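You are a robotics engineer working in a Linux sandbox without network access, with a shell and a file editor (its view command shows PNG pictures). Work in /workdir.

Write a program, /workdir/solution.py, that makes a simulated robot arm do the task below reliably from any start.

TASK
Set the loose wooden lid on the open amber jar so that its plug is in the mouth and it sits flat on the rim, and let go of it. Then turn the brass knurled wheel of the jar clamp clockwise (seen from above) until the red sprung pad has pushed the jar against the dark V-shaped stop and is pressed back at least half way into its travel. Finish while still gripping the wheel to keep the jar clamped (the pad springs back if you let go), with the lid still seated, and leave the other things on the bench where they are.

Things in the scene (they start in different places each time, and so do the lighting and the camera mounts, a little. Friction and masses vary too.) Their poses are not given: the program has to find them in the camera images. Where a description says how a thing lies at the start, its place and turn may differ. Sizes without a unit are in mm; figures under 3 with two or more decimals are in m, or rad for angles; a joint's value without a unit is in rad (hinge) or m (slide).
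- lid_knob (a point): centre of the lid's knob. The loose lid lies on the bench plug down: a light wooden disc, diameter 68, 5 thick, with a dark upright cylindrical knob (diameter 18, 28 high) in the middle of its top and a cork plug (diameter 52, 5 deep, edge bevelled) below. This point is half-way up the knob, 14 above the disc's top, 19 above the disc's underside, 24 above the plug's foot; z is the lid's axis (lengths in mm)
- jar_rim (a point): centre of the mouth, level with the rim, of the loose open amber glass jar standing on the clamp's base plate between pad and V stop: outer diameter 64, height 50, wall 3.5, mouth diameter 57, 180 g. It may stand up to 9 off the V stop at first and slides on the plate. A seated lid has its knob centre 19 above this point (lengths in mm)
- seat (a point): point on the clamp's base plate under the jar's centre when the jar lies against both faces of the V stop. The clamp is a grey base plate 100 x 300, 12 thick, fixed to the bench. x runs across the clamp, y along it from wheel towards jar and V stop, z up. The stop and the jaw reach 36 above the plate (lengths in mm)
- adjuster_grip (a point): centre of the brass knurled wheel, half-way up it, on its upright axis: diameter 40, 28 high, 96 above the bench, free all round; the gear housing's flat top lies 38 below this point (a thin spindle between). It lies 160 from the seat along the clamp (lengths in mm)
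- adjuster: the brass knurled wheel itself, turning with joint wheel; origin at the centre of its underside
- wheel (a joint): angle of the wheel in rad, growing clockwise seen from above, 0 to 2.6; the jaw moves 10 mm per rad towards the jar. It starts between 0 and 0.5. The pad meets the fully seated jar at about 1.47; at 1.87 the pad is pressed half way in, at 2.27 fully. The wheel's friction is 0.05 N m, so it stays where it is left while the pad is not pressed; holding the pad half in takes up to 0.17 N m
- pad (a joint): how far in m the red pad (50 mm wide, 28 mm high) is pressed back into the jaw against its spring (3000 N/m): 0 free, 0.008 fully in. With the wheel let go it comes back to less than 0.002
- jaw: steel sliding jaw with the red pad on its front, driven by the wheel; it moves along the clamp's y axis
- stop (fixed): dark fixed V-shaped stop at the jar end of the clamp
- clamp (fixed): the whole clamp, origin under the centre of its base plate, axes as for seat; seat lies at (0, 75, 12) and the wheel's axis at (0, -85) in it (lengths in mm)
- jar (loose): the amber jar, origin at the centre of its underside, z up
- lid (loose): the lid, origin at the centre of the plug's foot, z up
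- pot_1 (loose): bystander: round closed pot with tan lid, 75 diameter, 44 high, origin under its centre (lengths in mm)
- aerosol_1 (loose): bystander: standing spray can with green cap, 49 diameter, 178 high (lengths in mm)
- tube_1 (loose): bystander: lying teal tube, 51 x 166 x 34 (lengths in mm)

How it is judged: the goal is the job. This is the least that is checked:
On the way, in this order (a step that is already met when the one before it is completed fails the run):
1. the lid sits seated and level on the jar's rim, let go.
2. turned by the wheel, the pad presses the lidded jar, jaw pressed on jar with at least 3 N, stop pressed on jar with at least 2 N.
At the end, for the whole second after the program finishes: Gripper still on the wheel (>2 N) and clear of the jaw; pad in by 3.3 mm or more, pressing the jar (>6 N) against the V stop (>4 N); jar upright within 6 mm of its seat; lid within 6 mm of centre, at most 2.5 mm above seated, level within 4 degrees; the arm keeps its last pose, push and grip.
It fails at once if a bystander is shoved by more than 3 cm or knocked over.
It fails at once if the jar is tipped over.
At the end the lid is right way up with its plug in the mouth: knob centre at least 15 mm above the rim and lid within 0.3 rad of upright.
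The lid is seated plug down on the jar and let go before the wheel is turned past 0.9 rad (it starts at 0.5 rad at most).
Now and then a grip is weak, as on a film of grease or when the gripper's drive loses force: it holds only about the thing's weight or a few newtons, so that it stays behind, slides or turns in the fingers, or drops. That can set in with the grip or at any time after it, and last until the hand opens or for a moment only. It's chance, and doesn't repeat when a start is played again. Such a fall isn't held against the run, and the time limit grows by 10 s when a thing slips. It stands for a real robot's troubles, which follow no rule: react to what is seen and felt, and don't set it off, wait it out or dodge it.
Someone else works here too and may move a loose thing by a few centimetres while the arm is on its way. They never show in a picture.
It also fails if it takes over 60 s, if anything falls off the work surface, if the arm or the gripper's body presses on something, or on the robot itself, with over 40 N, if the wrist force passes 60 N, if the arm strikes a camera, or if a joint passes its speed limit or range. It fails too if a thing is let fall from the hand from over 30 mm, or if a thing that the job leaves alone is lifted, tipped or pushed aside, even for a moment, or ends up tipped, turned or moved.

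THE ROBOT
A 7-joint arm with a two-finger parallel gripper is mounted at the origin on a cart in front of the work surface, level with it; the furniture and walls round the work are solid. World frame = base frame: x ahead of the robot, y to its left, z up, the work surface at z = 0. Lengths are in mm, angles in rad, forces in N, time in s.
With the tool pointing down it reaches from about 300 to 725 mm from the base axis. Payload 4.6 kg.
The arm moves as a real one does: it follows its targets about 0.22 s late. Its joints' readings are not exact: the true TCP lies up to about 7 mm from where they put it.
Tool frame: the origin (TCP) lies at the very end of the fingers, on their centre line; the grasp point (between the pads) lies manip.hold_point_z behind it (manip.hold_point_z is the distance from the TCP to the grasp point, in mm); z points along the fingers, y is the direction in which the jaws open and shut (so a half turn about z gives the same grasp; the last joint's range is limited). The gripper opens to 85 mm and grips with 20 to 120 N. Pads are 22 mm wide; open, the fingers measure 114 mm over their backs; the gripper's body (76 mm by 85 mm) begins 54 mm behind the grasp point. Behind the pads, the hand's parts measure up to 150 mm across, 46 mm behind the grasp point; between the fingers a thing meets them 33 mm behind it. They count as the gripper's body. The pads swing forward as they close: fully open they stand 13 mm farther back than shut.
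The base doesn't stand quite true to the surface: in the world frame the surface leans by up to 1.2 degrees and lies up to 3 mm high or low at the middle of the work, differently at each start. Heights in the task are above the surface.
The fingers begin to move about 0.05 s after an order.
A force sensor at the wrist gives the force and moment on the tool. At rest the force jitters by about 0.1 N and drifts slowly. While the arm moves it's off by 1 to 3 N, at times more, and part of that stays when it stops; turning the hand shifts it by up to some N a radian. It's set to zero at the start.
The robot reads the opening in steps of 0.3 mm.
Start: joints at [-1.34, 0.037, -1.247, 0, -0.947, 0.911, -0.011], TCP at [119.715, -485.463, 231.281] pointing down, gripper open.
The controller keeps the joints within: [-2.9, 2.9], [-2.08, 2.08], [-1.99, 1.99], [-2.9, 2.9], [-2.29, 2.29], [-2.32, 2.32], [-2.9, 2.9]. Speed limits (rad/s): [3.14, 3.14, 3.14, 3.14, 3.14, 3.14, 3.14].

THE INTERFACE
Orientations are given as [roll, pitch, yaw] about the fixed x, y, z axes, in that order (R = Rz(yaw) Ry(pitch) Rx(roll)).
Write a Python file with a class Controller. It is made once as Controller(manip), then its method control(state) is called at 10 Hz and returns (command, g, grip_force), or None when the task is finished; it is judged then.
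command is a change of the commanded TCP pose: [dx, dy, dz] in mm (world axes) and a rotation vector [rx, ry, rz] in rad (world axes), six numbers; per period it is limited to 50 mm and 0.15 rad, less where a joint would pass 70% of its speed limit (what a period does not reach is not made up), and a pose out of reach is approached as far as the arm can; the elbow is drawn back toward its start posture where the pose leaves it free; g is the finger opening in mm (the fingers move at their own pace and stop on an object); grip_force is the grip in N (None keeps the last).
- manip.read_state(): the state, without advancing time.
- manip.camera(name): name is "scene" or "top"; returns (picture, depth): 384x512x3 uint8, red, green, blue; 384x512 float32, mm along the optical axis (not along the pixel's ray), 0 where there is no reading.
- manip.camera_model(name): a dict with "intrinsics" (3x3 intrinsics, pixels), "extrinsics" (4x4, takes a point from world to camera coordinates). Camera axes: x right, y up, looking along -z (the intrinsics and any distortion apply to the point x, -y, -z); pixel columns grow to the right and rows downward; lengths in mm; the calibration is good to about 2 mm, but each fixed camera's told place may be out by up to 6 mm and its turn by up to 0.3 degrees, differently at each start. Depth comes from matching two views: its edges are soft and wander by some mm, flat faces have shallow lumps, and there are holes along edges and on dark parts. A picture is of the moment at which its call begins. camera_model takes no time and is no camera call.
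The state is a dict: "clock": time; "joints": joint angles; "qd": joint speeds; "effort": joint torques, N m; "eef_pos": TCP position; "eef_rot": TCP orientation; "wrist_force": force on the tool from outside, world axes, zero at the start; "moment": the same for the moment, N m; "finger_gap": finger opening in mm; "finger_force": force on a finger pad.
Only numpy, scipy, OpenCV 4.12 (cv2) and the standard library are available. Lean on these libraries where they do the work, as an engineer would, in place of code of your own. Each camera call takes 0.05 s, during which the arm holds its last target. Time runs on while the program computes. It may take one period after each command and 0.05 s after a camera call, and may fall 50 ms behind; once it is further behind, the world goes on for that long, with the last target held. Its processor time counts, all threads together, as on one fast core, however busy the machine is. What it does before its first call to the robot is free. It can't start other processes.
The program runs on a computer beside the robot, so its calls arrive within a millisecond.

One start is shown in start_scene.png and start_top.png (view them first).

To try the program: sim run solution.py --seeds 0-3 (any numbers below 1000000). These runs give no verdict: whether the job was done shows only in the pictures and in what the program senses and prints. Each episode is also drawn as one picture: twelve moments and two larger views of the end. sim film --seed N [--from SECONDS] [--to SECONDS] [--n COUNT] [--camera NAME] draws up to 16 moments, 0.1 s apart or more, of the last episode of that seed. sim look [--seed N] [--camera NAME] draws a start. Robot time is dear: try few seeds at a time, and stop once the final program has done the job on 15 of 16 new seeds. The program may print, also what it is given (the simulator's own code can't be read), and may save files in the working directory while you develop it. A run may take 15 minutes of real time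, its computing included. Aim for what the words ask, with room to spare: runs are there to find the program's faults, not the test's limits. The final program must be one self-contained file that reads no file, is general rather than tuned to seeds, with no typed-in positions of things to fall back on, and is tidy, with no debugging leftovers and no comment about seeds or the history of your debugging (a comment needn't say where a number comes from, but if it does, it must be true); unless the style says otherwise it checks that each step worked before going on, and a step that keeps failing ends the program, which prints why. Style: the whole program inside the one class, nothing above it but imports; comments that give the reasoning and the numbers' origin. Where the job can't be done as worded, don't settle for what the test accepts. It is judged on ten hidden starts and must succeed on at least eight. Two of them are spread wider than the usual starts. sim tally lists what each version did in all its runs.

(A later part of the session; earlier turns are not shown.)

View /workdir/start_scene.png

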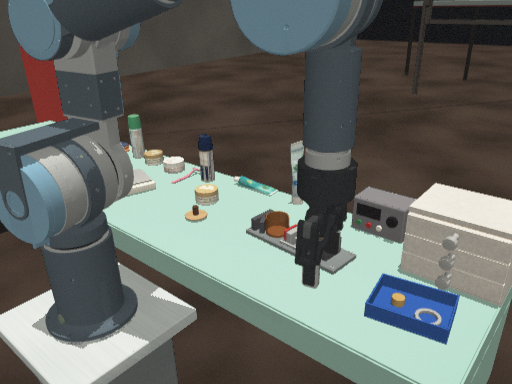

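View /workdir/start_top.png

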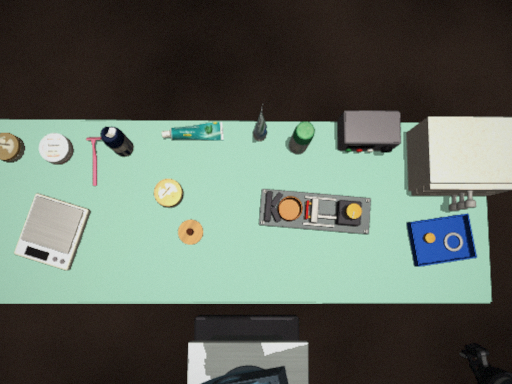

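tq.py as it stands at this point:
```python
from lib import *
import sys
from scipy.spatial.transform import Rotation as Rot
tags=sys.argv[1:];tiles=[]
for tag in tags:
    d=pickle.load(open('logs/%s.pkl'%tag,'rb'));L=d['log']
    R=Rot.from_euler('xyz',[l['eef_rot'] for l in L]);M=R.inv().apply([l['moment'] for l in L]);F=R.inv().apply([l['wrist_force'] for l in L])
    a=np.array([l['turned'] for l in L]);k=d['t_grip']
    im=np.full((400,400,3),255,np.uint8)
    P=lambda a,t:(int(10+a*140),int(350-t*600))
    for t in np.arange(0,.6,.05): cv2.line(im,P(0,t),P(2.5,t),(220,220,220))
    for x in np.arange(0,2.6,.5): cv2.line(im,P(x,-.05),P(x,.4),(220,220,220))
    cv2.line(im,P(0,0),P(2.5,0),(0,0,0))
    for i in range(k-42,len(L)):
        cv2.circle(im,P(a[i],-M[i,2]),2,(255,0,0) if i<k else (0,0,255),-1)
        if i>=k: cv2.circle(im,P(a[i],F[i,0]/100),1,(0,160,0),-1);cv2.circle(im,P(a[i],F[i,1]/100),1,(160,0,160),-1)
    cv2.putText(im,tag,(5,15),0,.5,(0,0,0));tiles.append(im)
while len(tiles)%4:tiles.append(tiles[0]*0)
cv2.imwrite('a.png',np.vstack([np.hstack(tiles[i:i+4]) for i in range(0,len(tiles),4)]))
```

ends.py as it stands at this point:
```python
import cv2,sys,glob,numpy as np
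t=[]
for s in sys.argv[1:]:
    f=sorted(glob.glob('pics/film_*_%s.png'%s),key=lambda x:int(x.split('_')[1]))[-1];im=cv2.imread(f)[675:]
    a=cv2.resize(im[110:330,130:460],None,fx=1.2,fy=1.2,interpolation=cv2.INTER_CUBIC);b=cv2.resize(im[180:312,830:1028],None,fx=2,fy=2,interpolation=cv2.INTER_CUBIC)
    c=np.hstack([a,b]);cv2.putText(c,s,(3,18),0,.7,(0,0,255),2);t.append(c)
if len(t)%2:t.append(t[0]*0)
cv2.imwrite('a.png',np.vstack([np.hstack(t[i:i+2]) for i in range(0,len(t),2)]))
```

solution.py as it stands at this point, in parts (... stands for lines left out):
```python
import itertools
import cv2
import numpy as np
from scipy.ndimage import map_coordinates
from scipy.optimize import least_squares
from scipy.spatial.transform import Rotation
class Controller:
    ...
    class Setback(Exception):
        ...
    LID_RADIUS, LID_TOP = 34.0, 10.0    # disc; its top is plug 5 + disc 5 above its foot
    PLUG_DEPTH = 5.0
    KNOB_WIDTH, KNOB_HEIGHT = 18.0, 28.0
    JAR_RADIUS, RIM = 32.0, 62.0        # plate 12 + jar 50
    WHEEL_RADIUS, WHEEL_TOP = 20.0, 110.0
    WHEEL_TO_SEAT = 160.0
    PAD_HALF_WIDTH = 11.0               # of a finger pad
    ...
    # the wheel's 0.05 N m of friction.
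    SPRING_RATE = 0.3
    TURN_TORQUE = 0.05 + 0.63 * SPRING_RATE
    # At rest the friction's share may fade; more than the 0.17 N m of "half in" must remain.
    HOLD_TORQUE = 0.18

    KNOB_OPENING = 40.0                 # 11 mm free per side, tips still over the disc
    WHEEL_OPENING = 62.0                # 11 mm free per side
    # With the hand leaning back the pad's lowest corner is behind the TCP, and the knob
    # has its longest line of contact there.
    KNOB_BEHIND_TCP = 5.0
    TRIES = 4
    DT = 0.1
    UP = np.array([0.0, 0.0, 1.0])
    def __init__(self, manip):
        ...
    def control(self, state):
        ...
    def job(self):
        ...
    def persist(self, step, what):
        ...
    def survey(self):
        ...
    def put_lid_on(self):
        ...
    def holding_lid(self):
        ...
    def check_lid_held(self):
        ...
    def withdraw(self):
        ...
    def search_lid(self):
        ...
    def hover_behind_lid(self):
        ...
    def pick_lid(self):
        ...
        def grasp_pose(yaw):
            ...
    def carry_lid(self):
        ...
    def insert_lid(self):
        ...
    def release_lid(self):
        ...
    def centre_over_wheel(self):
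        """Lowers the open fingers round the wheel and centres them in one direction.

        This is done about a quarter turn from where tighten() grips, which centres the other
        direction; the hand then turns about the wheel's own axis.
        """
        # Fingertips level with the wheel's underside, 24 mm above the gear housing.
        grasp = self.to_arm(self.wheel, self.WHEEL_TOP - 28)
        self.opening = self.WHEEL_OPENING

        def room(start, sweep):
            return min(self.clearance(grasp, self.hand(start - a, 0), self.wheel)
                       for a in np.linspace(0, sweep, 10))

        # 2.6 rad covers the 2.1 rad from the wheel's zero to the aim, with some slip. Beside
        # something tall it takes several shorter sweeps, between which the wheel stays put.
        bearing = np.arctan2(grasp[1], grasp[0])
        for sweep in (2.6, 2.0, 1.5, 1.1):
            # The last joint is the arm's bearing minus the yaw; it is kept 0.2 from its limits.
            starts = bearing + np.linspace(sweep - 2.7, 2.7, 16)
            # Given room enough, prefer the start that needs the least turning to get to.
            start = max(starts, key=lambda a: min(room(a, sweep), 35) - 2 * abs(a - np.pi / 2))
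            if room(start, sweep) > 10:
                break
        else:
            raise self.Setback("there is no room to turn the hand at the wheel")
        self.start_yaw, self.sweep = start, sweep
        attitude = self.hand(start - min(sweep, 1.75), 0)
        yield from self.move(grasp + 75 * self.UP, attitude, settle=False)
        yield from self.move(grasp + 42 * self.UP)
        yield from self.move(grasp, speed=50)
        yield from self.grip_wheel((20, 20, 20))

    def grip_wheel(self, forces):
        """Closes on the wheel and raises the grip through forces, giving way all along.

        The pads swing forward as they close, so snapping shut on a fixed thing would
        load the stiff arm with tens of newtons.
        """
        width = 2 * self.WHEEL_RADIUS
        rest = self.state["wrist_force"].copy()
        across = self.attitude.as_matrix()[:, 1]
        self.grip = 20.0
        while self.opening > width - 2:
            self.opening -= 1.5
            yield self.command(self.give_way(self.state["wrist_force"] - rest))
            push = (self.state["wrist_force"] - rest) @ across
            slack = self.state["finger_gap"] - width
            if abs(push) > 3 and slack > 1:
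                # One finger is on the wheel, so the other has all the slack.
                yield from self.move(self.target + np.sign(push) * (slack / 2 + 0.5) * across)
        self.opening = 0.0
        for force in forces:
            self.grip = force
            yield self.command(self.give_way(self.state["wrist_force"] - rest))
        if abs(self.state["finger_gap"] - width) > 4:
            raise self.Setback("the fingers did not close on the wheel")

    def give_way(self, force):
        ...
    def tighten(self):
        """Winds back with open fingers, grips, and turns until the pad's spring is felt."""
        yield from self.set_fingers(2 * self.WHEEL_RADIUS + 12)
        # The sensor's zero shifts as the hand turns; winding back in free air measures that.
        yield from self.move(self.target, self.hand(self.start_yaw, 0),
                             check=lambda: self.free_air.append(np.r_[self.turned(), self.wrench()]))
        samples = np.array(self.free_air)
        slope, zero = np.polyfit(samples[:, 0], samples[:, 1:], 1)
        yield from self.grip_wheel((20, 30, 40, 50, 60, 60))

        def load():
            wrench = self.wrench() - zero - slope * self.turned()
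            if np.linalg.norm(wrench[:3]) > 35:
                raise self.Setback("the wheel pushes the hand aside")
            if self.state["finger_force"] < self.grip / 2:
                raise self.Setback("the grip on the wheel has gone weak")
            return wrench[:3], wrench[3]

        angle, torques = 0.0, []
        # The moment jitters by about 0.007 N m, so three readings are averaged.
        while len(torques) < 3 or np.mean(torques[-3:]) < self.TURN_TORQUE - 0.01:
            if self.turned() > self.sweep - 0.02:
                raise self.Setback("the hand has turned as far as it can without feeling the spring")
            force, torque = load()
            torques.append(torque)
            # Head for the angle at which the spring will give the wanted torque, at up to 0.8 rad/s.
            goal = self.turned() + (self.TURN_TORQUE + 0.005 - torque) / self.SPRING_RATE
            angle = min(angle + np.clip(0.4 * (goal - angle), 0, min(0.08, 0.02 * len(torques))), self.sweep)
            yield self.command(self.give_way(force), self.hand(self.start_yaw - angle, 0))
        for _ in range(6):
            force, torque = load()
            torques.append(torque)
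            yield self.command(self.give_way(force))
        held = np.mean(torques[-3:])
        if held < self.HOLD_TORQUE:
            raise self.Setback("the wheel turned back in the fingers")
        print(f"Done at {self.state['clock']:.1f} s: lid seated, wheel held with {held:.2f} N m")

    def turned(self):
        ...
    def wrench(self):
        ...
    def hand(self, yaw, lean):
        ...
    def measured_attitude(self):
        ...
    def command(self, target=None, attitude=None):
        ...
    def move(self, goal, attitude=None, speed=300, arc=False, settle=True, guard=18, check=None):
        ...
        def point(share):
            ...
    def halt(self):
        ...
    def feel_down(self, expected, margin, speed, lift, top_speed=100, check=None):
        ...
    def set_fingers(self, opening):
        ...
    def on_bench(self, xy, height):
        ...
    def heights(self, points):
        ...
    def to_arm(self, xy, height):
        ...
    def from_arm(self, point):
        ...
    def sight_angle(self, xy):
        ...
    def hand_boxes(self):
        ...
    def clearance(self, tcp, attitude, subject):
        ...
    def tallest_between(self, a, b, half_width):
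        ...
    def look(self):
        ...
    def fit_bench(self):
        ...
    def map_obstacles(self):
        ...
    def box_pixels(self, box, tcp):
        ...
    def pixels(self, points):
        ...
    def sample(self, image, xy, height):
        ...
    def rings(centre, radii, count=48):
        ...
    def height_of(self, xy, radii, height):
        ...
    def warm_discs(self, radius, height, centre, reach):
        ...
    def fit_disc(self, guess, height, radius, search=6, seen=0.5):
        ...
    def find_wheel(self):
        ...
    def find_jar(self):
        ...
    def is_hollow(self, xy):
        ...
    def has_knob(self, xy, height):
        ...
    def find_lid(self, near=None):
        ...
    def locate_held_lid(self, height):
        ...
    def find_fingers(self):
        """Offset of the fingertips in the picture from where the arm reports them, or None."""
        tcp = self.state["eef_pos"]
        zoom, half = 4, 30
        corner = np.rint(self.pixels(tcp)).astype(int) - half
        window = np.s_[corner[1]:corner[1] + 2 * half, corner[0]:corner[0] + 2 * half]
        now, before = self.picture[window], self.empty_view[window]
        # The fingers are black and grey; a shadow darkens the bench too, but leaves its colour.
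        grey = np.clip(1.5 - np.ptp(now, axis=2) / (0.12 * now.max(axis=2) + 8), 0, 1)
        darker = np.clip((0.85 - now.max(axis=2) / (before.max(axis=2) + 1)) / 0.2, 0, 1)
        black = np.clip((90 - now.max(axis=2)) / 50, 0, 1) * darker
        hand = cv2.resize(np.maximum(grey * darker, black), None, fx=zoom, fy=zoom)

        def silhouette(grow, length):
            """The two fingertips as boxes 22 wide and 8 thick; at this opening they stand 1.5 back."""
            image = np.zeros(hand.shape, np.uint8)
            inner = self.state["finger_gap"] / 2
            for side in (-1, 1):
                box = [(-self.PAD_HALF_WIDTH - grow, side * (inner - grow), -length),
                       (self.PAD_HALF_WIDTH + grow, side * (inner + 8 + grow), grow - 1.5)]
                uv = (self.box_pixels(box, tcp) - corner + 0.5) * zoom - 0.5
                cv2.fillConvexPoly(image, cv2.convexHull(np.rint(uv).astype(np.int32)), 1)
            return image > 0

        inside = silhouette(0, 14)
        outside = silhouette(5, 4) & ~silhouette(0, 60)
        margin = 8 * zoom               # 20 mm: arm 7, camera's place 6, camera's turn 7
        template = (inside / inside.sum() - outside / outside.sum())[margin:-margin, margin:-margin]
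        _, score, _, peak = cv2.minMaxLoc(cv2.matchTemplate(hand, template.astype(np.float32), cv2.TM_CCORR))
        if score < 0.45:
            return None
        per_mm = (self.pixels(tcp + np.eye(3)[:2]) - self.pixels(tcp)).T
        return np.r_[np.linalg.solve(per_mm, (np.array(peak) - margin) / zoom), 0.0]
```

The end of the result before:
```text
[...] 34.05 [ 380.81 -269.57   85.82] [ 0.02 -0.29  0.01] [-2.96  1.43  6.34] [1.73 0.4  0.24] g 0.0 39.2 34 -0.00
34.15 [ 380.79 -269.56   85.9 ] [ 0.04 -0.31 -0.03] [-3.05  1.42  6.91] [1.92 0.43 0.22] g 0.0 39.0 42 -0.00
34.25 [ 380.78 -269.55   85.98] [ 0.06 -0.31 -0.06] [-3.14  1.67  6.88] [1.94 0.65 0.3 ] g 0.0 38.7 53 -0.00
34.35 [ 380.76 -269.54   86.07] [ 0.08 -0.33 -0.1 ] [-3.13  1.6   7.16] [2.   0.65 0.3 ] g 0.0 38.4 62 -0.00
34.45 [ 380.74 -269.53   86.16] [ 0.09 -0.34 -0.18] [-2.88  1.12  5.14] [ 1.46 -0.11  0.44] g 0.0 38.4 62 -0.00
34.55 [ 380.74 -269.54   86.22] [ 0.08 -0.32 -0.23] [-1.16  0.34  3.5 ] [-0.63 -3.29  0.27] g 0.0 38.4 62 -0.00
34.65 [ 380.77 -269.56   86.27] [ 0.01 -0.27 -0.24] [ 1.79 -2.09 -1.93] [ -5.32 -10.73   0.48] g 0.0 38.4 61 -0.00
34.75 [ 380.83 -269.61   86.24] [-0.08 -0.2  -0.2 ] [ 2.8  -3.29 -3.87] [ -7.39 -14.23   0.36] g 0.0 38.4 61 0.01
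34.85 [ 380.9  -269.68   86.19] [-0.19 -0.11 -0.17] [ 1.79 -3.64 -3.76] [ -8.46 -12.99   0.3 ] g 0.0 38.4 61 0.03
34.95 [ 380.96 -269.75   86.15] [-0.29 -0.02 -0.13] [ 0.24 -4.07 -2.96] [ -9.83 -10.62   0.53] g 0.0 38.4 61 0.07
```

```bash
cd /workdir; python3 - <<'E'
s=open('solution.py').read()
def rep(a,b):
    global s
    assert s.count(a)==1,(s.count(a),a)
    s=s.replace(a,b)
rep("WHEEL_OPENING = 62.0                # 11 mm free per side","WHEEL_OPENING = 68.0                # 14 mm free per side")
rep('''            # Given room enough, prefer the start that needs the least turning to get to.
            start = max(starts, key=lambda a: min(room(a, sweep), 35) - 2 * abs(a - np.pi / 2))''','''            # Given room enough, start near yaw 0: the first grip then closes along x, in which
            # the hand's offset is least certain.
            start = max(starts, key=lambda a: min(room(a, sweep), 30) - 3 * abs(a - 0.2))''')
rep("yield from self.set_fingers(2 * self.WHEEL_RADIUS + 12)","yield from self.set_fingers(2 * self.WHEEL_RADIUS + 18)")
rep("self.opening -= 1.5","self.opening -= 2.0")
rep("margin = 8 * zoom               # 20 mm: arm 7, camera's place 6, camera's turn 7","margin = 9 * zoom               # 24 mm, for arm 7, camera's place 6, turn 7, calibration 2")
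open('solution.py','w').write(s)
E
cat solution.py dbg.py > dev.py; sim run dev.py --seeds 104,7 | grep -v drawn; python3 tq.py 372_263 613_155
```

View /workdir/a.png

```text
seed 104: ran (34.15 s)
  peaks (forces smoothed over 0.04 s; joint_speed as a share of its limit): {'wrist_N': 11.65, 'joint_speed': 0.43}
  printed:
      0.0 survey 372_263 [ 479.4 -149.4] [562.3 204.6  10. ] lean 0.42
      4.5 fingers [-14.9  -3.3   0. ] [562.3 204.6  10. ]
      8.1 touch -0.6 peak 11
      10.9 held [86.  98.2] off [-14.9   3.    0.6] inhand 4.2
      14.8 touch -2.2 peak 11
      14.8 held [12.2  2. ] off [-14.9   5.3   0.6] inhand 2.6
      17.2 touch 0.3 peak 10
      18.6 released [ 0.1 -0.1]
      24.6 wheel grip [-6.9 -0.4  0.3] gap 39.5 yaw0 0.23 peak 11
      24.6 sweep 2.6 room [51.7 50.8 54.4 56.  55.5 51.1]
      28.8 wheel grip [-0.1  0.2  0.5] gap 38.7 yaw0 0.23 peak 9
    Done at 32.8 s: lid seated, wheel held with 0.23 N m
      weak-drive periods 0
      turned 1.89 qmin [-1.34, -0.484, -1.975, -0.394, -1.107, 0.002, -0.853] qmax [0.63, 0.09, -1.25, 0.23, -0.72, 0.91, 1.04]
seed 7: ran (31.85 s)
  peaks (forces smoothed over 0.04 s; joint_speed as a share of its limit): {'wrist_N': 15.24, 'joint_speed': 0.43}
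  printed:
      0.0 survey 613_155 [601.9   0.6] [511.  153.2  10. ] lean 0.51
      4.2 fingers [-5.2 -4.5  0. ] [511.  153.3  10. ]
      7.1 touch 4.5 peak 15
      9.1 held [ -9.5 129.4] off [-5.2  0.1 -4.5] inhand 4.7
      12.8 touch 0.1 peak 9
      12.8 held [10.5  1.4] off [-5.2  1.6 -4.5] inhand 4.5
      15.2 touch 0.1 peak 5
      16.6 released [ 0.5 -1.8]
      22.6 wheel grip [-3.1 -0.1  0.3] gap 39.5 yaw0 0.21 peak 12
      22.6 sweep 2.6 room [40.4 25.1 18.2 18.7 25.1 39.7]
      26.6 wheel grip [-0.2  0.2  0.4] gap 38.7 yaw0 0.21 peak 8
    Done at 30.4 s: lid seated, wheel held with 0.25 N m
      weak-drive periods 0
      turned 1.91 qmin [-1.34, -0.577, -1.986, -0.343, -1.393, -0.428, -0.486] qmax [0.59, 0.5, -0.93, 0.09, -0.7, 0.92, 1.42]
2 run
```

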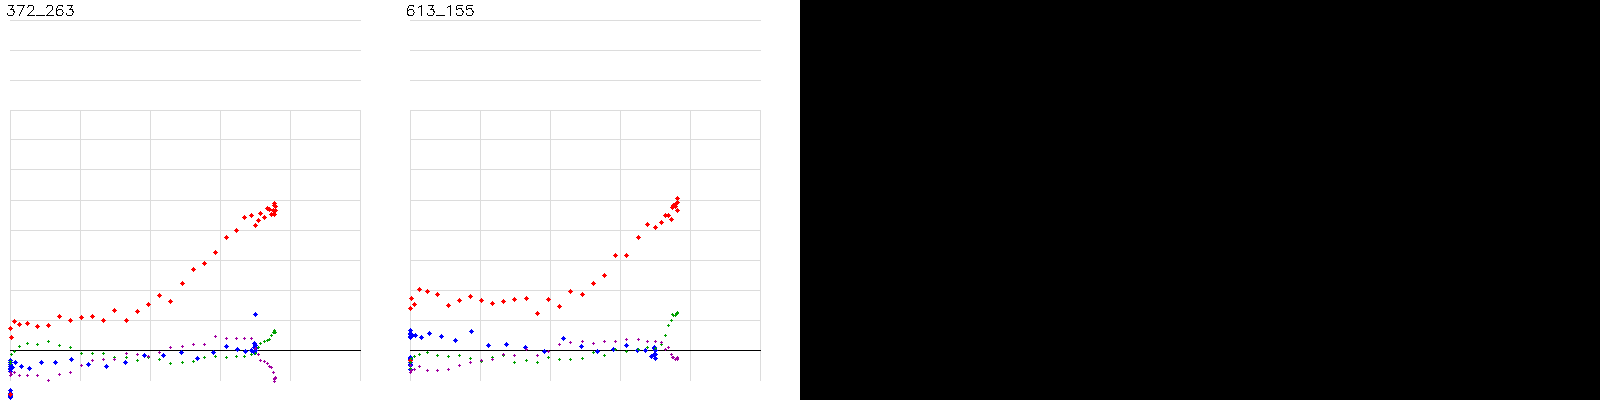

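```bash
cd /workdir; python3 - <<'E'
s=open('solution.py').read()
a='''            if room(start, sweep) > 10:
'''
assert a in s
s=s.replace(a,'''            if room(start, sweep) > 14:     # twice the 7 mm by which the arm can be out
''')
open('solution.py','w').write(s)
E
(cat solution.py dbg.py; cat <<'E'

Dbg = Controller
class Controller(Dbg):
    def clearance(s,t,a,subject):
        return super().clearance(t,a,subject)-(19 if subject is s.wheel else 0)
E
) > dev.py; sim run dev.py --seeds 7 | grep -v drawn
```

```text
seed 7: ran (19.26 s, 1.21 s of it while the program computed)
  peaks (forces smoothed over 0.04 s; joint_speed as a share of its limit): {'wrist_N': 15.24, 'joint_speed': 0.36}
  printed:
      0.0 survey 613_155 [601.9   0.6] [511.  153.2  10. ] lean 0.51
      4.2 fingers [-5.2 -4.5  0. ] [511.  153.3  10. ]
      7.1 touch 4.5 peak 15
      9.1 held [ -9.5 129.4] off [-5.2  0.1 -4.5] inhand 4.7
      12.8 touch 0.1 peak 9
      12.8 held [10.5  1.4] off [-5.2  1.6 -4.5] inhand 4.5
      15.2 touch 0.1 peak 5
      16.6 released [ 0.5 -1.8]
    16.6 s: there is no room to turn the hand at the wheel
    16.6 s: there is no room to turn the hand at the wheel
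    16.6 s: there is no room to turn the hand at the wheel
    16.6 s: there is no room to turn the hand at the wheel
    Giving up at 16.6 s: could not get the fingers round the wheel in 4 tries
      weak-drive periods 0
      turned 0.00 qmin [-1.34, -0.577, -1.986, -0.343, -1.393, -0.428, -0.053] qmax [0.59, 0.04, -1.25, 0.09, -0.88, 0.91, 0.73]
1 run
```

```bash
cd /workdir; python3 - <<'E'
s=open('solution.py').read()
def rep(a,b):
    global s
    assert s.count(a)==1,(s.count(a),a)
    s=s.replace(a,b)
rep("if room(start, sweep) > 14:     # twice the 7 mm by which the arm can be out","if room(start, sweep) > needed:")
rep("for sweep in (2.6, 2.0, 1.5, 1.1):","for sweep, needed in ((2.6, 14), (2.0, 14), (1.5, 14), (1.1, 7)):")
rep('''between which the wheel stays put.
''','''between which the wheel stays put.
        # The room needed is twice the 7 mm by which the arm can be out; once as a last resort.
''')
open('solution.py','w').write(s)
E
(cat solution.py dbg.py; cat <<'E'

Dbg = Controller
class Controller(Dbg):
    def clearance(s,t,a,subject):
        return super().clearance(t,a,subject)-(19 if subject is s.wheel else 0)
E
) > dev.py; sim run dev.py --seeds 7 | grep -v drawn | tail -12; sed -n 240,375p solution.py
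```

```text
      12.8 held [10.5  1.4] off [-5.2  1.6 -4.5] inhand 4.5
      15.2 touch 0.1 peak 5
      16.6 released [ 0.5 -1.8]
      21.6 wheel grip [ 0.  -0.1  0.1] gap 39.5 yaw0 1.02 peak 4
      21.6 sweep 1.1 room [ 8.6 17.1 21.5 21.  16.4  7.9]
      25.5 wheel grip [-2.4  1.5  0.4] gap 38.7 yaw0 1.02 peak 11
    27.4 s: the hand has turned as far as it can without feeling the spring
      30.9 wheel grip [-0.4  0.1  0.6] gap 38.7 yaw0 1.02 peak 15
    Done at 33.7 s: lid seated, wheel held with 0.24 N m
      weak-drive periods 0
      turned 0.86 qmin [-1.34, -0.577, -1.986, -0.343, -1.393, -0.428, -1.292] qmax [0.59, 0.5, -0.93, 0.09, -0.7, 0.91, 0.73]
1 run
            raise self.Setback("the plug was not felt to go into the mouth")

    def release_lid(self):
        yield from self.withdraw()
        lid = self.fit_disc(self.jar, self.RIM + self.LID_TOP - self.PLUG_DEPTH, self.LID_RADIUS, search=10)
        # 2.5 mm of play, and as much again for the jar sliding as the plug's bevel went in.
        if lid is None or np.linalg.norm(lid - self.jar) > 5 or self.is_hollow(lid):
            raise self.Setback("the lid does not lie centred on the jar")
        self.map_obstacles()

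    def centre_over_wheel(self):
        """Lowers the open fingers round the wheel and centres them in one direction.

        This is done about a quarter turn from where tighten() grips, which centres the other
        direction; the hand then turns about the wheel's own axis.
        """
        # Fingertips level with the wheel's underside, 24 mm above the gear housing.
        grasp = self.to_arm(self.wheel, self.WHEEL_TOP - 28)
        self.opening = self.WHEEL_OPENING

        def room(start, sweep):
            return min(self.clearance(grasp, self.hand(start - a, 0), self.wheel)
                       for a in np.linspace(0, sweep, 10))

        # 2.6 rad covers the 2.1 rad from the wheel's zero to the aim, with some slip. Beside
        # something tall it takes several shorter sweeps, between which the wheel stays put.
        # The room needed is twice the 7 mm by which the arm can be out; once as a last resort.
        bearing = np.arctan2(grasp[1], grasp[0])
        for sweep, needed in ((2.6, 14), (2.0, 14), (1.5, 14), (1.1, 7)):
            # The last joint is the arm's bearing minus the yaw; it is kept 0.2 from its limits.
            starts = bearing + np.linspace(sweep - 2.7, 2.7, 16)
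            # Given room enough, start near yaw 0: the first grip then closes along x, in which
            # the hand's offset is least certain.
            start = max(starts, key=lambda a: min(room(a, sweep), 30) - 3 * abs(a - 0.2))
            if room(start, sweep) > needed:
                break
        else:
            raise self.Setback("there is no room to turn the hand at the wheel")
        self.start_yaw, self.sweep = start, sweep
        attitude = self.hand(start - min(sweep, 1.75), 0)
        yield from self.move(grasp + 75 * self.UP, attitude, settle=False)
        yield from self.move(grasp + 42 * self.UP)
        yield from self.move(grasp, speed=50)
        yield from self.grip_wheel((20, 20, 20))

    def grip_wheel(self, forces):
        """Closes on the wheel and raises the grip through forces, giving way all along.

        The pads swing forward as they close, so snapping shut on a fixed thing would
        load the stiff arm with tens of newtons.
        """
        width = 2 * self.WHEEL_RADIUS
        rest = self.state["wrist_force"].copy()
        across = self.attitude.as_matrix()[:, 1]
        self.grip = 20.0
        while self.opening > width - 2:
            self.opening -= 2.0
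            yield self.command(self.give_way(self.state["wrist_force"] - rest))
            push = (self.state["wrist_force"] - rest) @ across
            slack = self.state["finger_gap"] - width
            if abs(push) > 3 and slack > 1:
                # One finger is on the wheel, so the other has all the slack.
                yield from self.move(self.target + np.sign(push) * (slack / 2 + 0.5) * across)
        self.opening = 0.0
        for force in forces:
            self.grip = force
            yield self.command(self.give_way(self.state["wrist_force"] - rest))
        if abs(self.state["finger_gap"] - width) > 4:
            raise self.Setback("the fingers did not close on the wheel")

    def give_way(self, force):
        # The arm measured about 20 N/mm stiff against the bench: this sheds a quarter of
        # the force per period, which is stable with its lag of two periods.
        return self.target + np.clip(0.0125 * force, -0.8, 0.8)

    def tighten(self):
        """Winds back with open fingers, grips, and turns until the pad's spring is felt."""
        yield from self.set_fingers(2 * self.WHEEL_RADIUS + 18)
        # The sensor's zero shifts as the hand turns; winding back in free air measures that.
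        yield from self.move(self.target, self.hand(self.start_yaw, 0),
                             check=lambda: self.free_air.append(np.r_[self.turned(), self.wrench()]))
        samples = np.array(self.free_air)
        slope, zero = np.polyfit(samples[:, 0], samples[:, 1:], 1)
        yield from self.grip_wheel((20, 30, 40, 50, 60, 60))

        def load():
            wrench = self.wrench() - zero - slope * self.turned()
            if np.linalg.norm(wrench[:3]) > 35:
                raise self.Setback("the wheel pushes the hand aside")
            if self.state["finger_force"] < self.grip / 2:
                raise self.Setback("the grip on the wheel has gone weak")
            return wrench[:3], wrench[3]

        angle, torques = 0.0, []
        # The moment jitters by about 0.007 N m, so three readings are averaged.
        while len(torques) < 3 or np.mean(torques[-3:]) < self.TURN_TORQUE - 0.01:
            if self.turned() > self.sweep - 0.02:
                raise self.Setback("the hand has turned as far as it can without feeling the spring")
            force, torque = load()
            torques.append(torque)
            # Head for the angle at which the spring will give the wanted torque, at up to 0.8 rad/s.
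            goal = self.turned() + (self.TURN_TORQUE + 0.005 - torque) / self.SPRING_RATE
            angle = min(angle + np.clip(0.4 * (goal - angle), 0, min(0.08, 0.02 * len(torques))), self.sweep)
            yield self.command(self.give_way(force), self.hand(self.start_yaw - angle, 0))
        for _ in range(6):
            force, torque = load()
            torques.append(torque)
            yield self.command(self.give_way(force))
        held = np.mean(torques[-3:])
        if held < self.HOLD_TORQUE:
            raise self.Setback("the wheel turned back in the fingers")
        print(f"Done at {self.state['clock']:.1f} s: lid seated, wheel held with {held:.2f} N m")

    def turned(self):
        """Clockwise angle of the hand from the start of the sweep."""
        return (self.hand(self.start_yaw, 0).inv() * self.measured_attitude()).as_rotvec()[2]

    def wrench(self):
        """Force on the hand, and the moment about its axis that resists a clockwise turn."""
        return np.r_[self.state["wrist_force"], -self.state["moment"] @ self.attitude.as_matrix()[:, 2]]

    # ------------------------------------------------------------------- motion

    def hand(self, yaw, lean):
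        """Fingers towards the bench, their tips ahead of the wrist by the angle lean."""
        return self.bench_tilt * Rotation.from_euler("xyz", [np.pi, -lean, yaw])

    def measured_attitude(self):
        return Rotation.from_euler("xyz", self.state["eef_rot"])

    def command(self, target=None, attitude=None):
        target = self.target if target is None else target
        attitude = self.attitude if attitude is None else attitude
        change = np.r_[target - self.target, (attitude * self.attitude.inv()).as_rotvec()]
        self.target, self.attitude = np.array(target), attitude
        return change, self.opening, self.grip
```

```bash
cd /workdir; python3 - <<'E'
s=open('solution.py').read()
a="            if self.turned() > self.sweep - 0.02:\n"
assert s.count(a)==1
s=s.replace(a,"            if self.turned() > self.sweep - 0.02 or len(torques) * self.DT > 8:\n")
s=s.replace('"the hand has turned as far as it can without feeling the spring"','"the sweep is over and the spring has not been felt"')
open('solution.py','w').write(s)
E
md5sum solution.py; sim run solution.py --seeds 200-205 | grep -v drawn; python3 ends.py 200 201 202 203 204 205
```

View /workdir/a.png

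```text
369b2b5654d00f5b40be48a432478543  solution.py
seed 200: ran (33.95 s)
  peaks (forces smoothed over 0.04 s; joint_speed as a share of its limit): {'wrist_N': 20.68, 'joint_speed': 0.43}
  printed:
    Done at 32.6 s: lid seated, wheel held with 0.24 N m
seed 201: ran (33.06 s, 0.11 s of it while the program computed)
  peaks (forces smoothed over 0.04 s; joint_speed as a share of its limit): {'wrist_N': 14.16, 'joint_speed': 0.47}
  printed:
    Done at 31.8 s: lid seated, wheel held with 0.23 N m
seed 202: ran (34.33 s, 0.17 s of it while the program computed)
  peaks (forces smoothed over 0.04 s; joint_speed as a share of its limit): {'wrist_N': 19.88, 'joint_speed': 0.43}
  printed:
    Done at 33.0 s: lid seated, wheel held with 0.24 N m
seed 203: ran (32.21 s, 0.16 s of it while the program computed)
  peaks (forces smoothed over 0.04 s; joint_speed as a share of its limit): {'wrist_N': 14.61, 'joint_speed': 0.43}; upsets: ['lid was moved 23 mm at 3.6 s']
  printed:
    Done at 30.9 s: lid seated, wheel held with 0.22 N m
seed 204: ran (32.4 s, 0.05 s of it while the program computed)
  peaks (forces smoothed over 0.04 s; joint_speed as a share of its limit): {'wrist_N': 12.26, 'joint_speed': 0.43}
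  printed:
    Done at 31.1 s: lid seated, wheel held with 0.24 N m
seed 205: ran (34.95 s)
  peaks (forces smoothed over 0.04 s; joint_speed as a share of its limit): {'wrist_N': 27.17, 'joint_speed': 0.43}; upsets: ['lid was moved 21 mm at 2.7 s']
  printed:
    Done at 33.6 s: lid seated, wheel held with 0.23 N m
6 run
```

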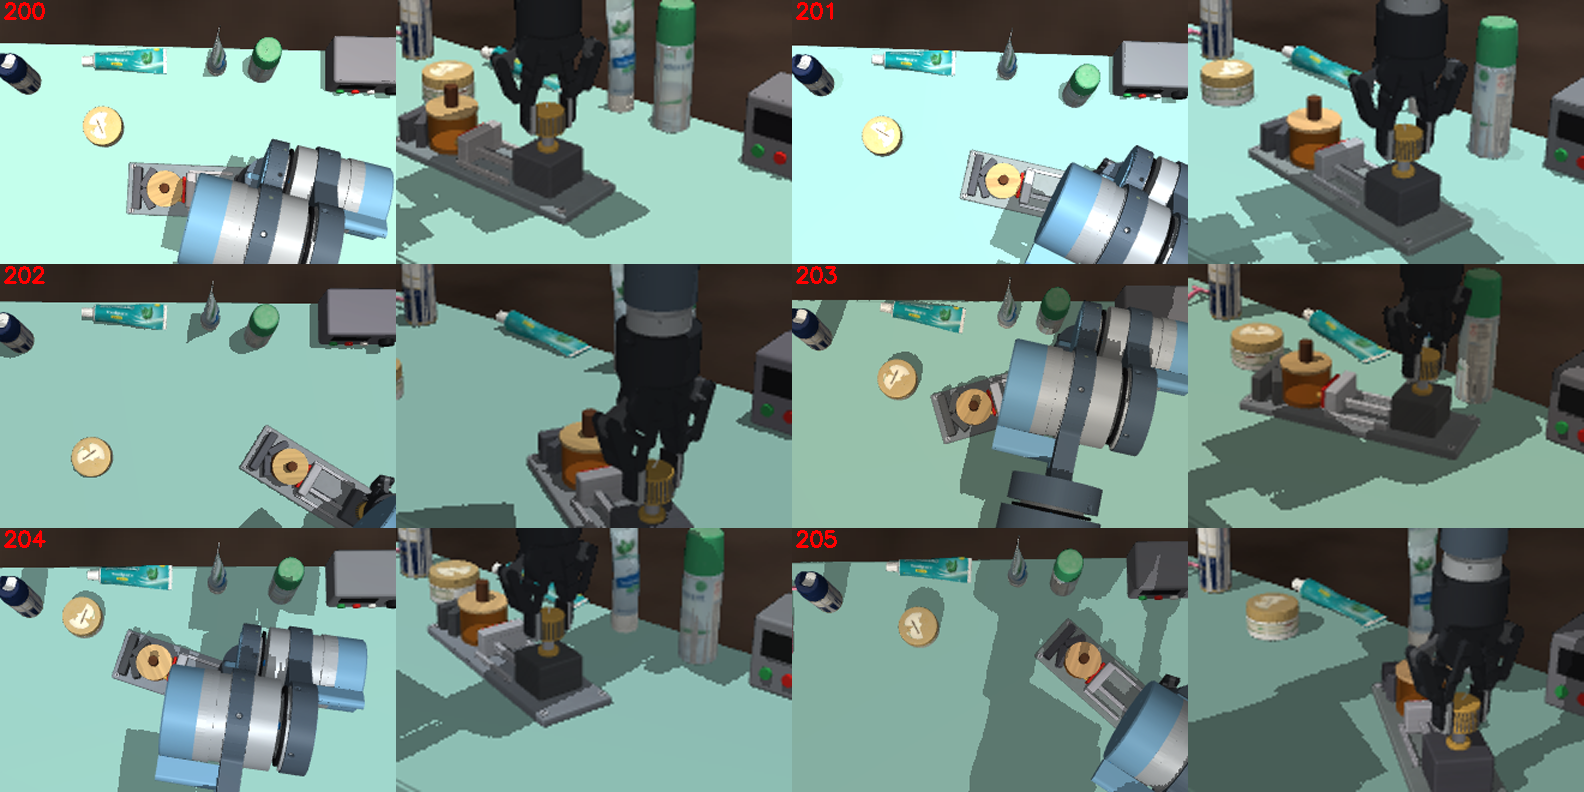

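```bash
cd /workdir; sim run solution.py --seeds 206-210 | grep -v drawn; python3 ends.py 206 207 208 209 210
```

View /workdir/a.png

```text
seed 206: ran (40.75 s)
  peaks (forces smoothed over 0.04 s; joint_speed as a share of its limit): {'wrist_N': 21.61, 'joint_speed': 0.43}; upsets: ['lid was moved 22 mm at 3.2 s']
  printed:
    8.3 s: the lid is not in the fingers
    Done at 39.5 s: lid seated, wheel held with 0.22 N m
seed 207: ran (35.48 s, 0.12 s of it while the program computed)
  peaks (forces smoothed over 0.04 s; joint_speed as a share of its limit): {'wrist_N': 14.75, 'joint_speed': 0.43}; upsets: ['lid was moved 16 mm at 2.7 s']
  printed:
    Done at 34.2 s: lid seated, wheel held with 0.24 N m
seed 208: ran (32.43 s, 0.08 s of it while the program computed)
  peaks (forces smoothed over 0.04 s; joint_speed as a share of its limit): {'wrist_N': 14.67, 'joint_speed': 0.43}
  printed:
    Done at 31.1 s: lid seated, wheel held with 0.24 N m
seed 209: ran (33.01 s, 0.06 s of it while the program computed)
  peaks (forces smoothed over 0.04 s; joint_speed as a share of its limit): {'wrist_N': 18.23, 'joint_speed': 0.43}
  printed:
    Done at 31.7 s: lid seated, wheel held with 0.24 N m
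seed 210: ran (34.95 s)
  peaks (forces smoothed over 0.04 s; joint_speed as a share of its limit): {'wrist_N': 25.5, 'joint_speed': 0.43}; upsets: ['lid was moved 23 mm at 2.7 s']
  printed:
    Done at 33.6 s: lid seated, wheel held with 0.24 N m
5 run
```

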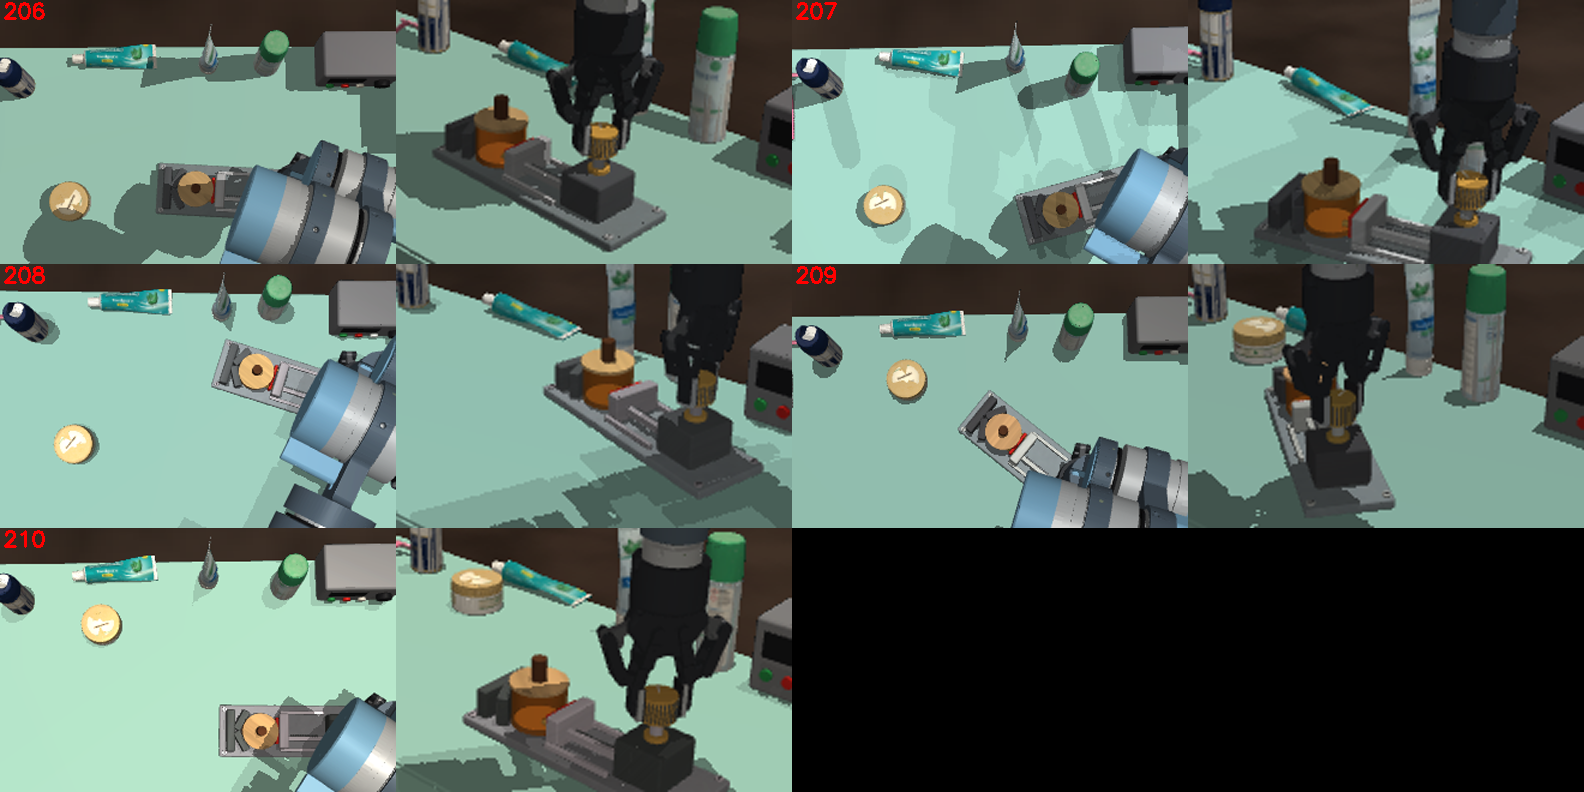

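```bash
cd /workdir; sim run solution.py --seeds 211-215 | grep -v drawn; python3 ends.py 211 212 213 214 215; sim film --seed 206 --from 6.5 --to 10 --n 8; cp $(ls -t pics/part_*206* | head -1) b.png
```

View /workdir/a.png

View /workdir/b.png

```text
seed 211: ran (32.61 s, 0.06 s of it while the program computed)
  peaks (forces smoothed over 0.04 s; joint_speed as a share of its limit): {'wrist_N': 13.07, 'joint_speed': 0.43}; upsets: ['lid was moved 22 mm at 3.0 s']
  printed:
    Done at 31.3 s: lid seated, wheel held with 0.24 N m
seed 212: ran (33.85 s)
  peaks (forces smoothed over 0.04 s; joint_speed as a share of its limit): {'wrist_N': 17.47, 'joint_speed': 0.45}
  printed:
    Done at 32.5 s: lid seated, wheel held with 0.23 N m
seed 213: ran (33.8 s, 0.05 s of it while the program computed)
  peaks (forces smoothed over 0.04 s; joint_speed as a share of its limit): {'wrist_N': 12.19, 'joint_speed': 0.43}
  printed:
    Done at 32.5 s: lid seated, wheel held with 0.24 N m
seed 214: ran (33.61 s, 0.06 s of it while the program computed)
  peaks (forces smoothed over 0.04 s; joint_speed as a share of its limit): {'wrist_N': 17.73, 'joint_speed': 0.43}; upsets: ['lid was moved 24 mm at 2.6 s']
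  printed:
    Done at 32.3 s: lid seated, wheel held with 0.23 N m
seed 215: ran (33.75 s)
  peaks (forces smoothed over 0.04 s; joint_speed as a share of its limit): {'wrist_N': 10.97, 'joint_speed': 0.43}; upsets: ['lid was moved 25 mm at 2.6 s']
  printed:
    Done at 32.5 s: lid seated, wheel held with 0.24 N m
5 run
picture: /workdir/pics/part_1_206.png
```

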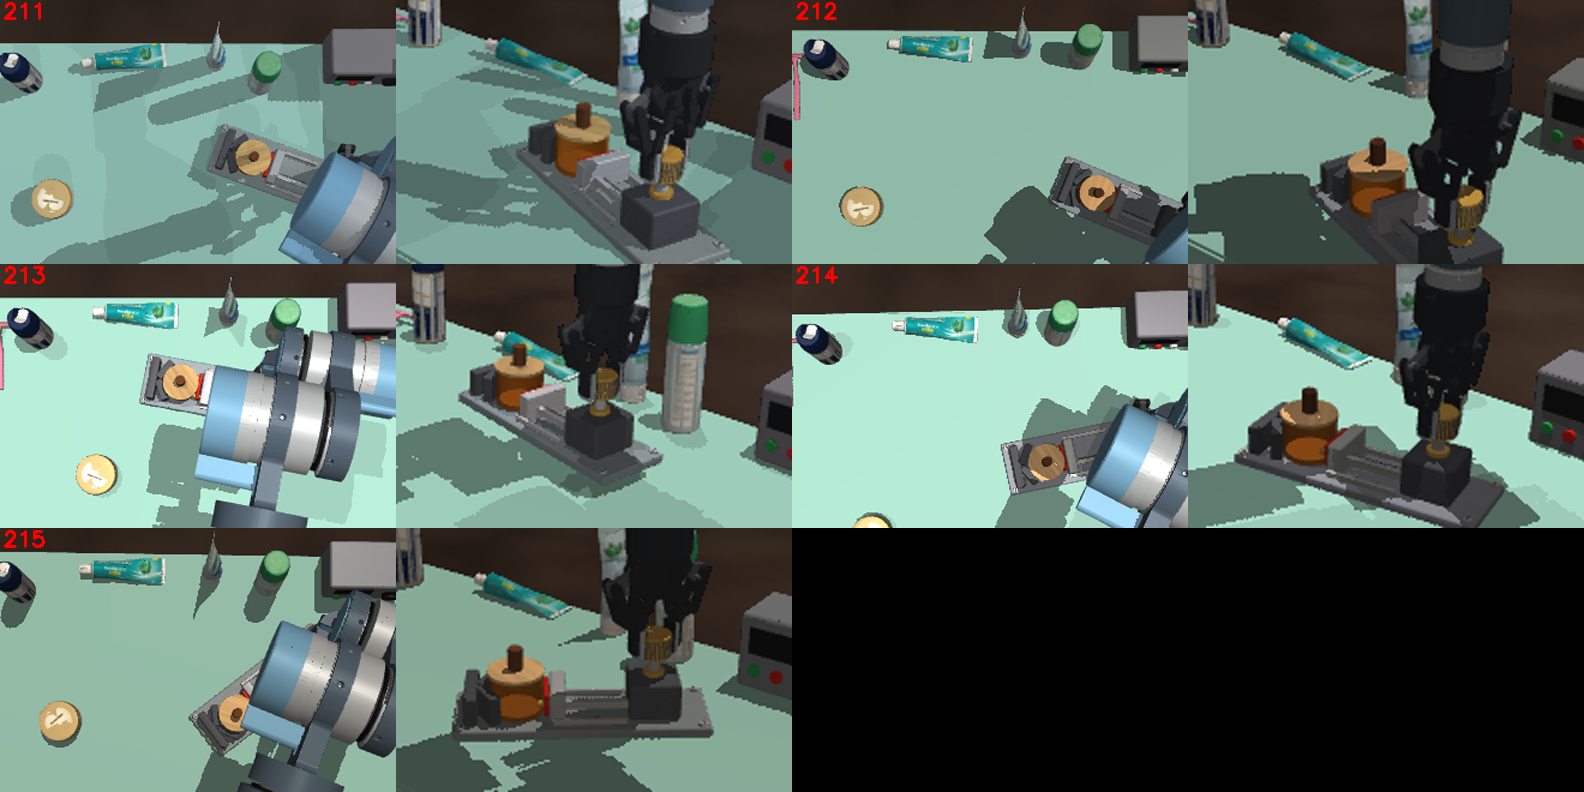

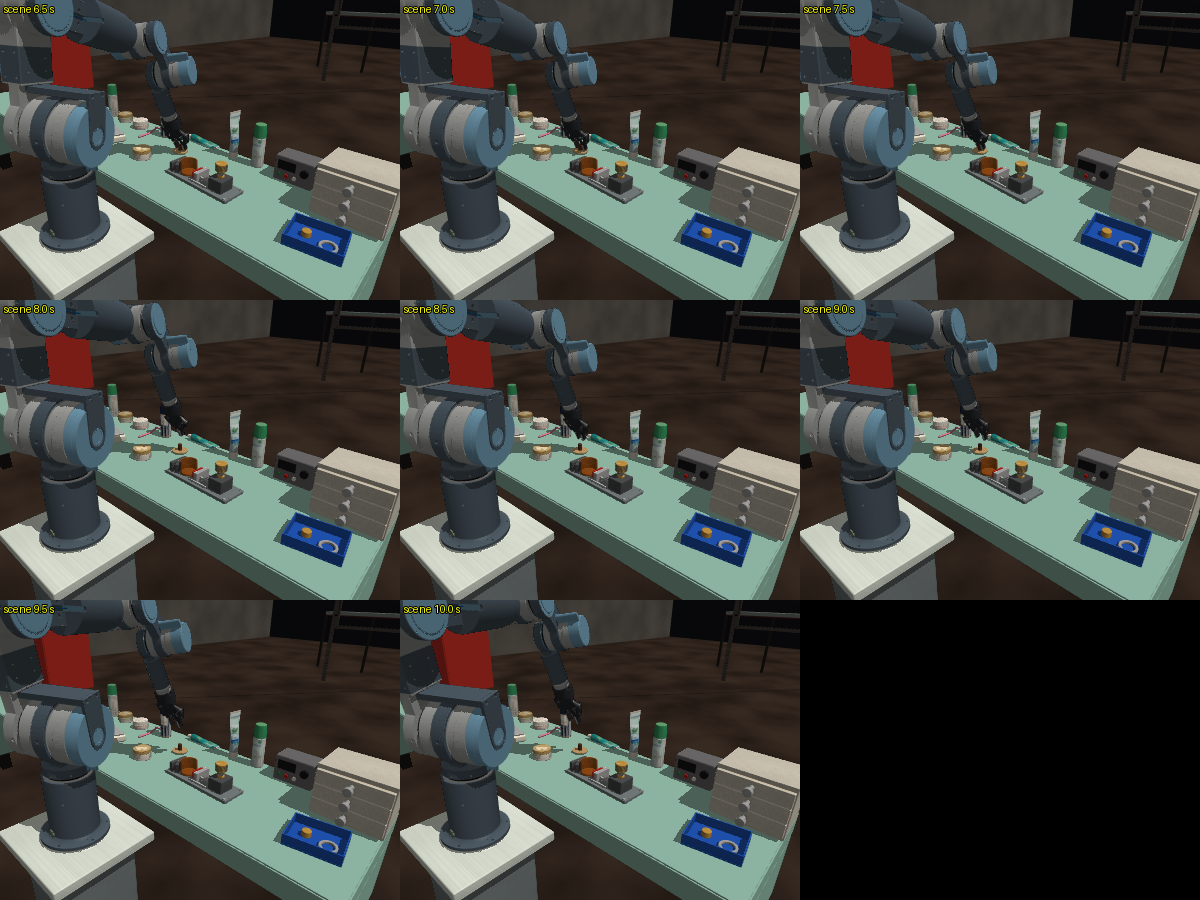

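```bash
cd /workdir; md5sum solution.py; sim tally | tail -25; grep -niE "seed|debug|open\(|pickle" solution.py; awk 'length>120' solution.py | wc -l; mkdir -p dev && mv *.pkl *.png data logs $(ls *.py | grep -v solution.py) dev/ && mv dev/start_*.png . ; rm -rf __pycache__; ls
```

```text
369b2b5654d00f5b40be48a432478543  solution.py
version 1, probe.py: 8 runs, on seeds 0-7; peak wrist force 0 N, highest fall 0 mm, largest shift of a thing to be left alone 0 mm
version 2, exp1.py: 2 runs, on seeds 1-2; peak wrist force 27 N, highest fall 0 mm, largest shift of a thing to be left alone 0 mm
version 3, dev.py: 3 runs, on seeds 1-3; peak wrist force 35 N, highest fall 0 mm, largest shift of a thing to be left alone 0 mm
version 4, dev.py: 4 runs, on seeds 4-7; peak wrist force 19 N, highest fall 0 mm, largest shift of a thing to be left alone 0 mm
version 5, dev.py: 4 runs, on seeds 0-3; peak wrist force 15 N, highest fall 70 mm, largest shift of a thing to be left alone 0 mm
version 6, dev.py: 3 runs, on seeds 0,2-3; peak wrist force 20 N, highest fall 12 mm, largest shift of a thing to be left alone 0 mm
version 7, solution.py: 10 runs, on seeds 100-109; peak wrist force 26 N, highest fall 0 mm, largest shift of a thing to be left alone 0 mm
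version 8, dev.py: 1 runs, on seeds 104; peak wrist force 21 N, highest fall 0 mm, largest shift of a thing to be left alone 0 mm
version 9, dev.py: 2 runs, on seeds 7,104; peak wrist force 15 N, highest fall 0 mm, largest shift of a thing to be left alone 0 mm
version 10, dev.py: 1 runs, on seeds 7; peak wrist force 15 N, highest fall 0 mm, largest shift of a thing to be left alone 0 mm
version 11, dev.py: 1 runs, on seeds 7; peak wrist force 15 N, highest fall 0 mm, largest shift of a thing to be left alone 0 mm
version 12, solution.py as it stands: 16 runs, on seeds 200-215; peak wrist force 27 N, highest fall 0 mm, largest shift of a thing to be left alone 0 mm
0
dev
pics
solution.py
start_scene.png
start_top.png
```

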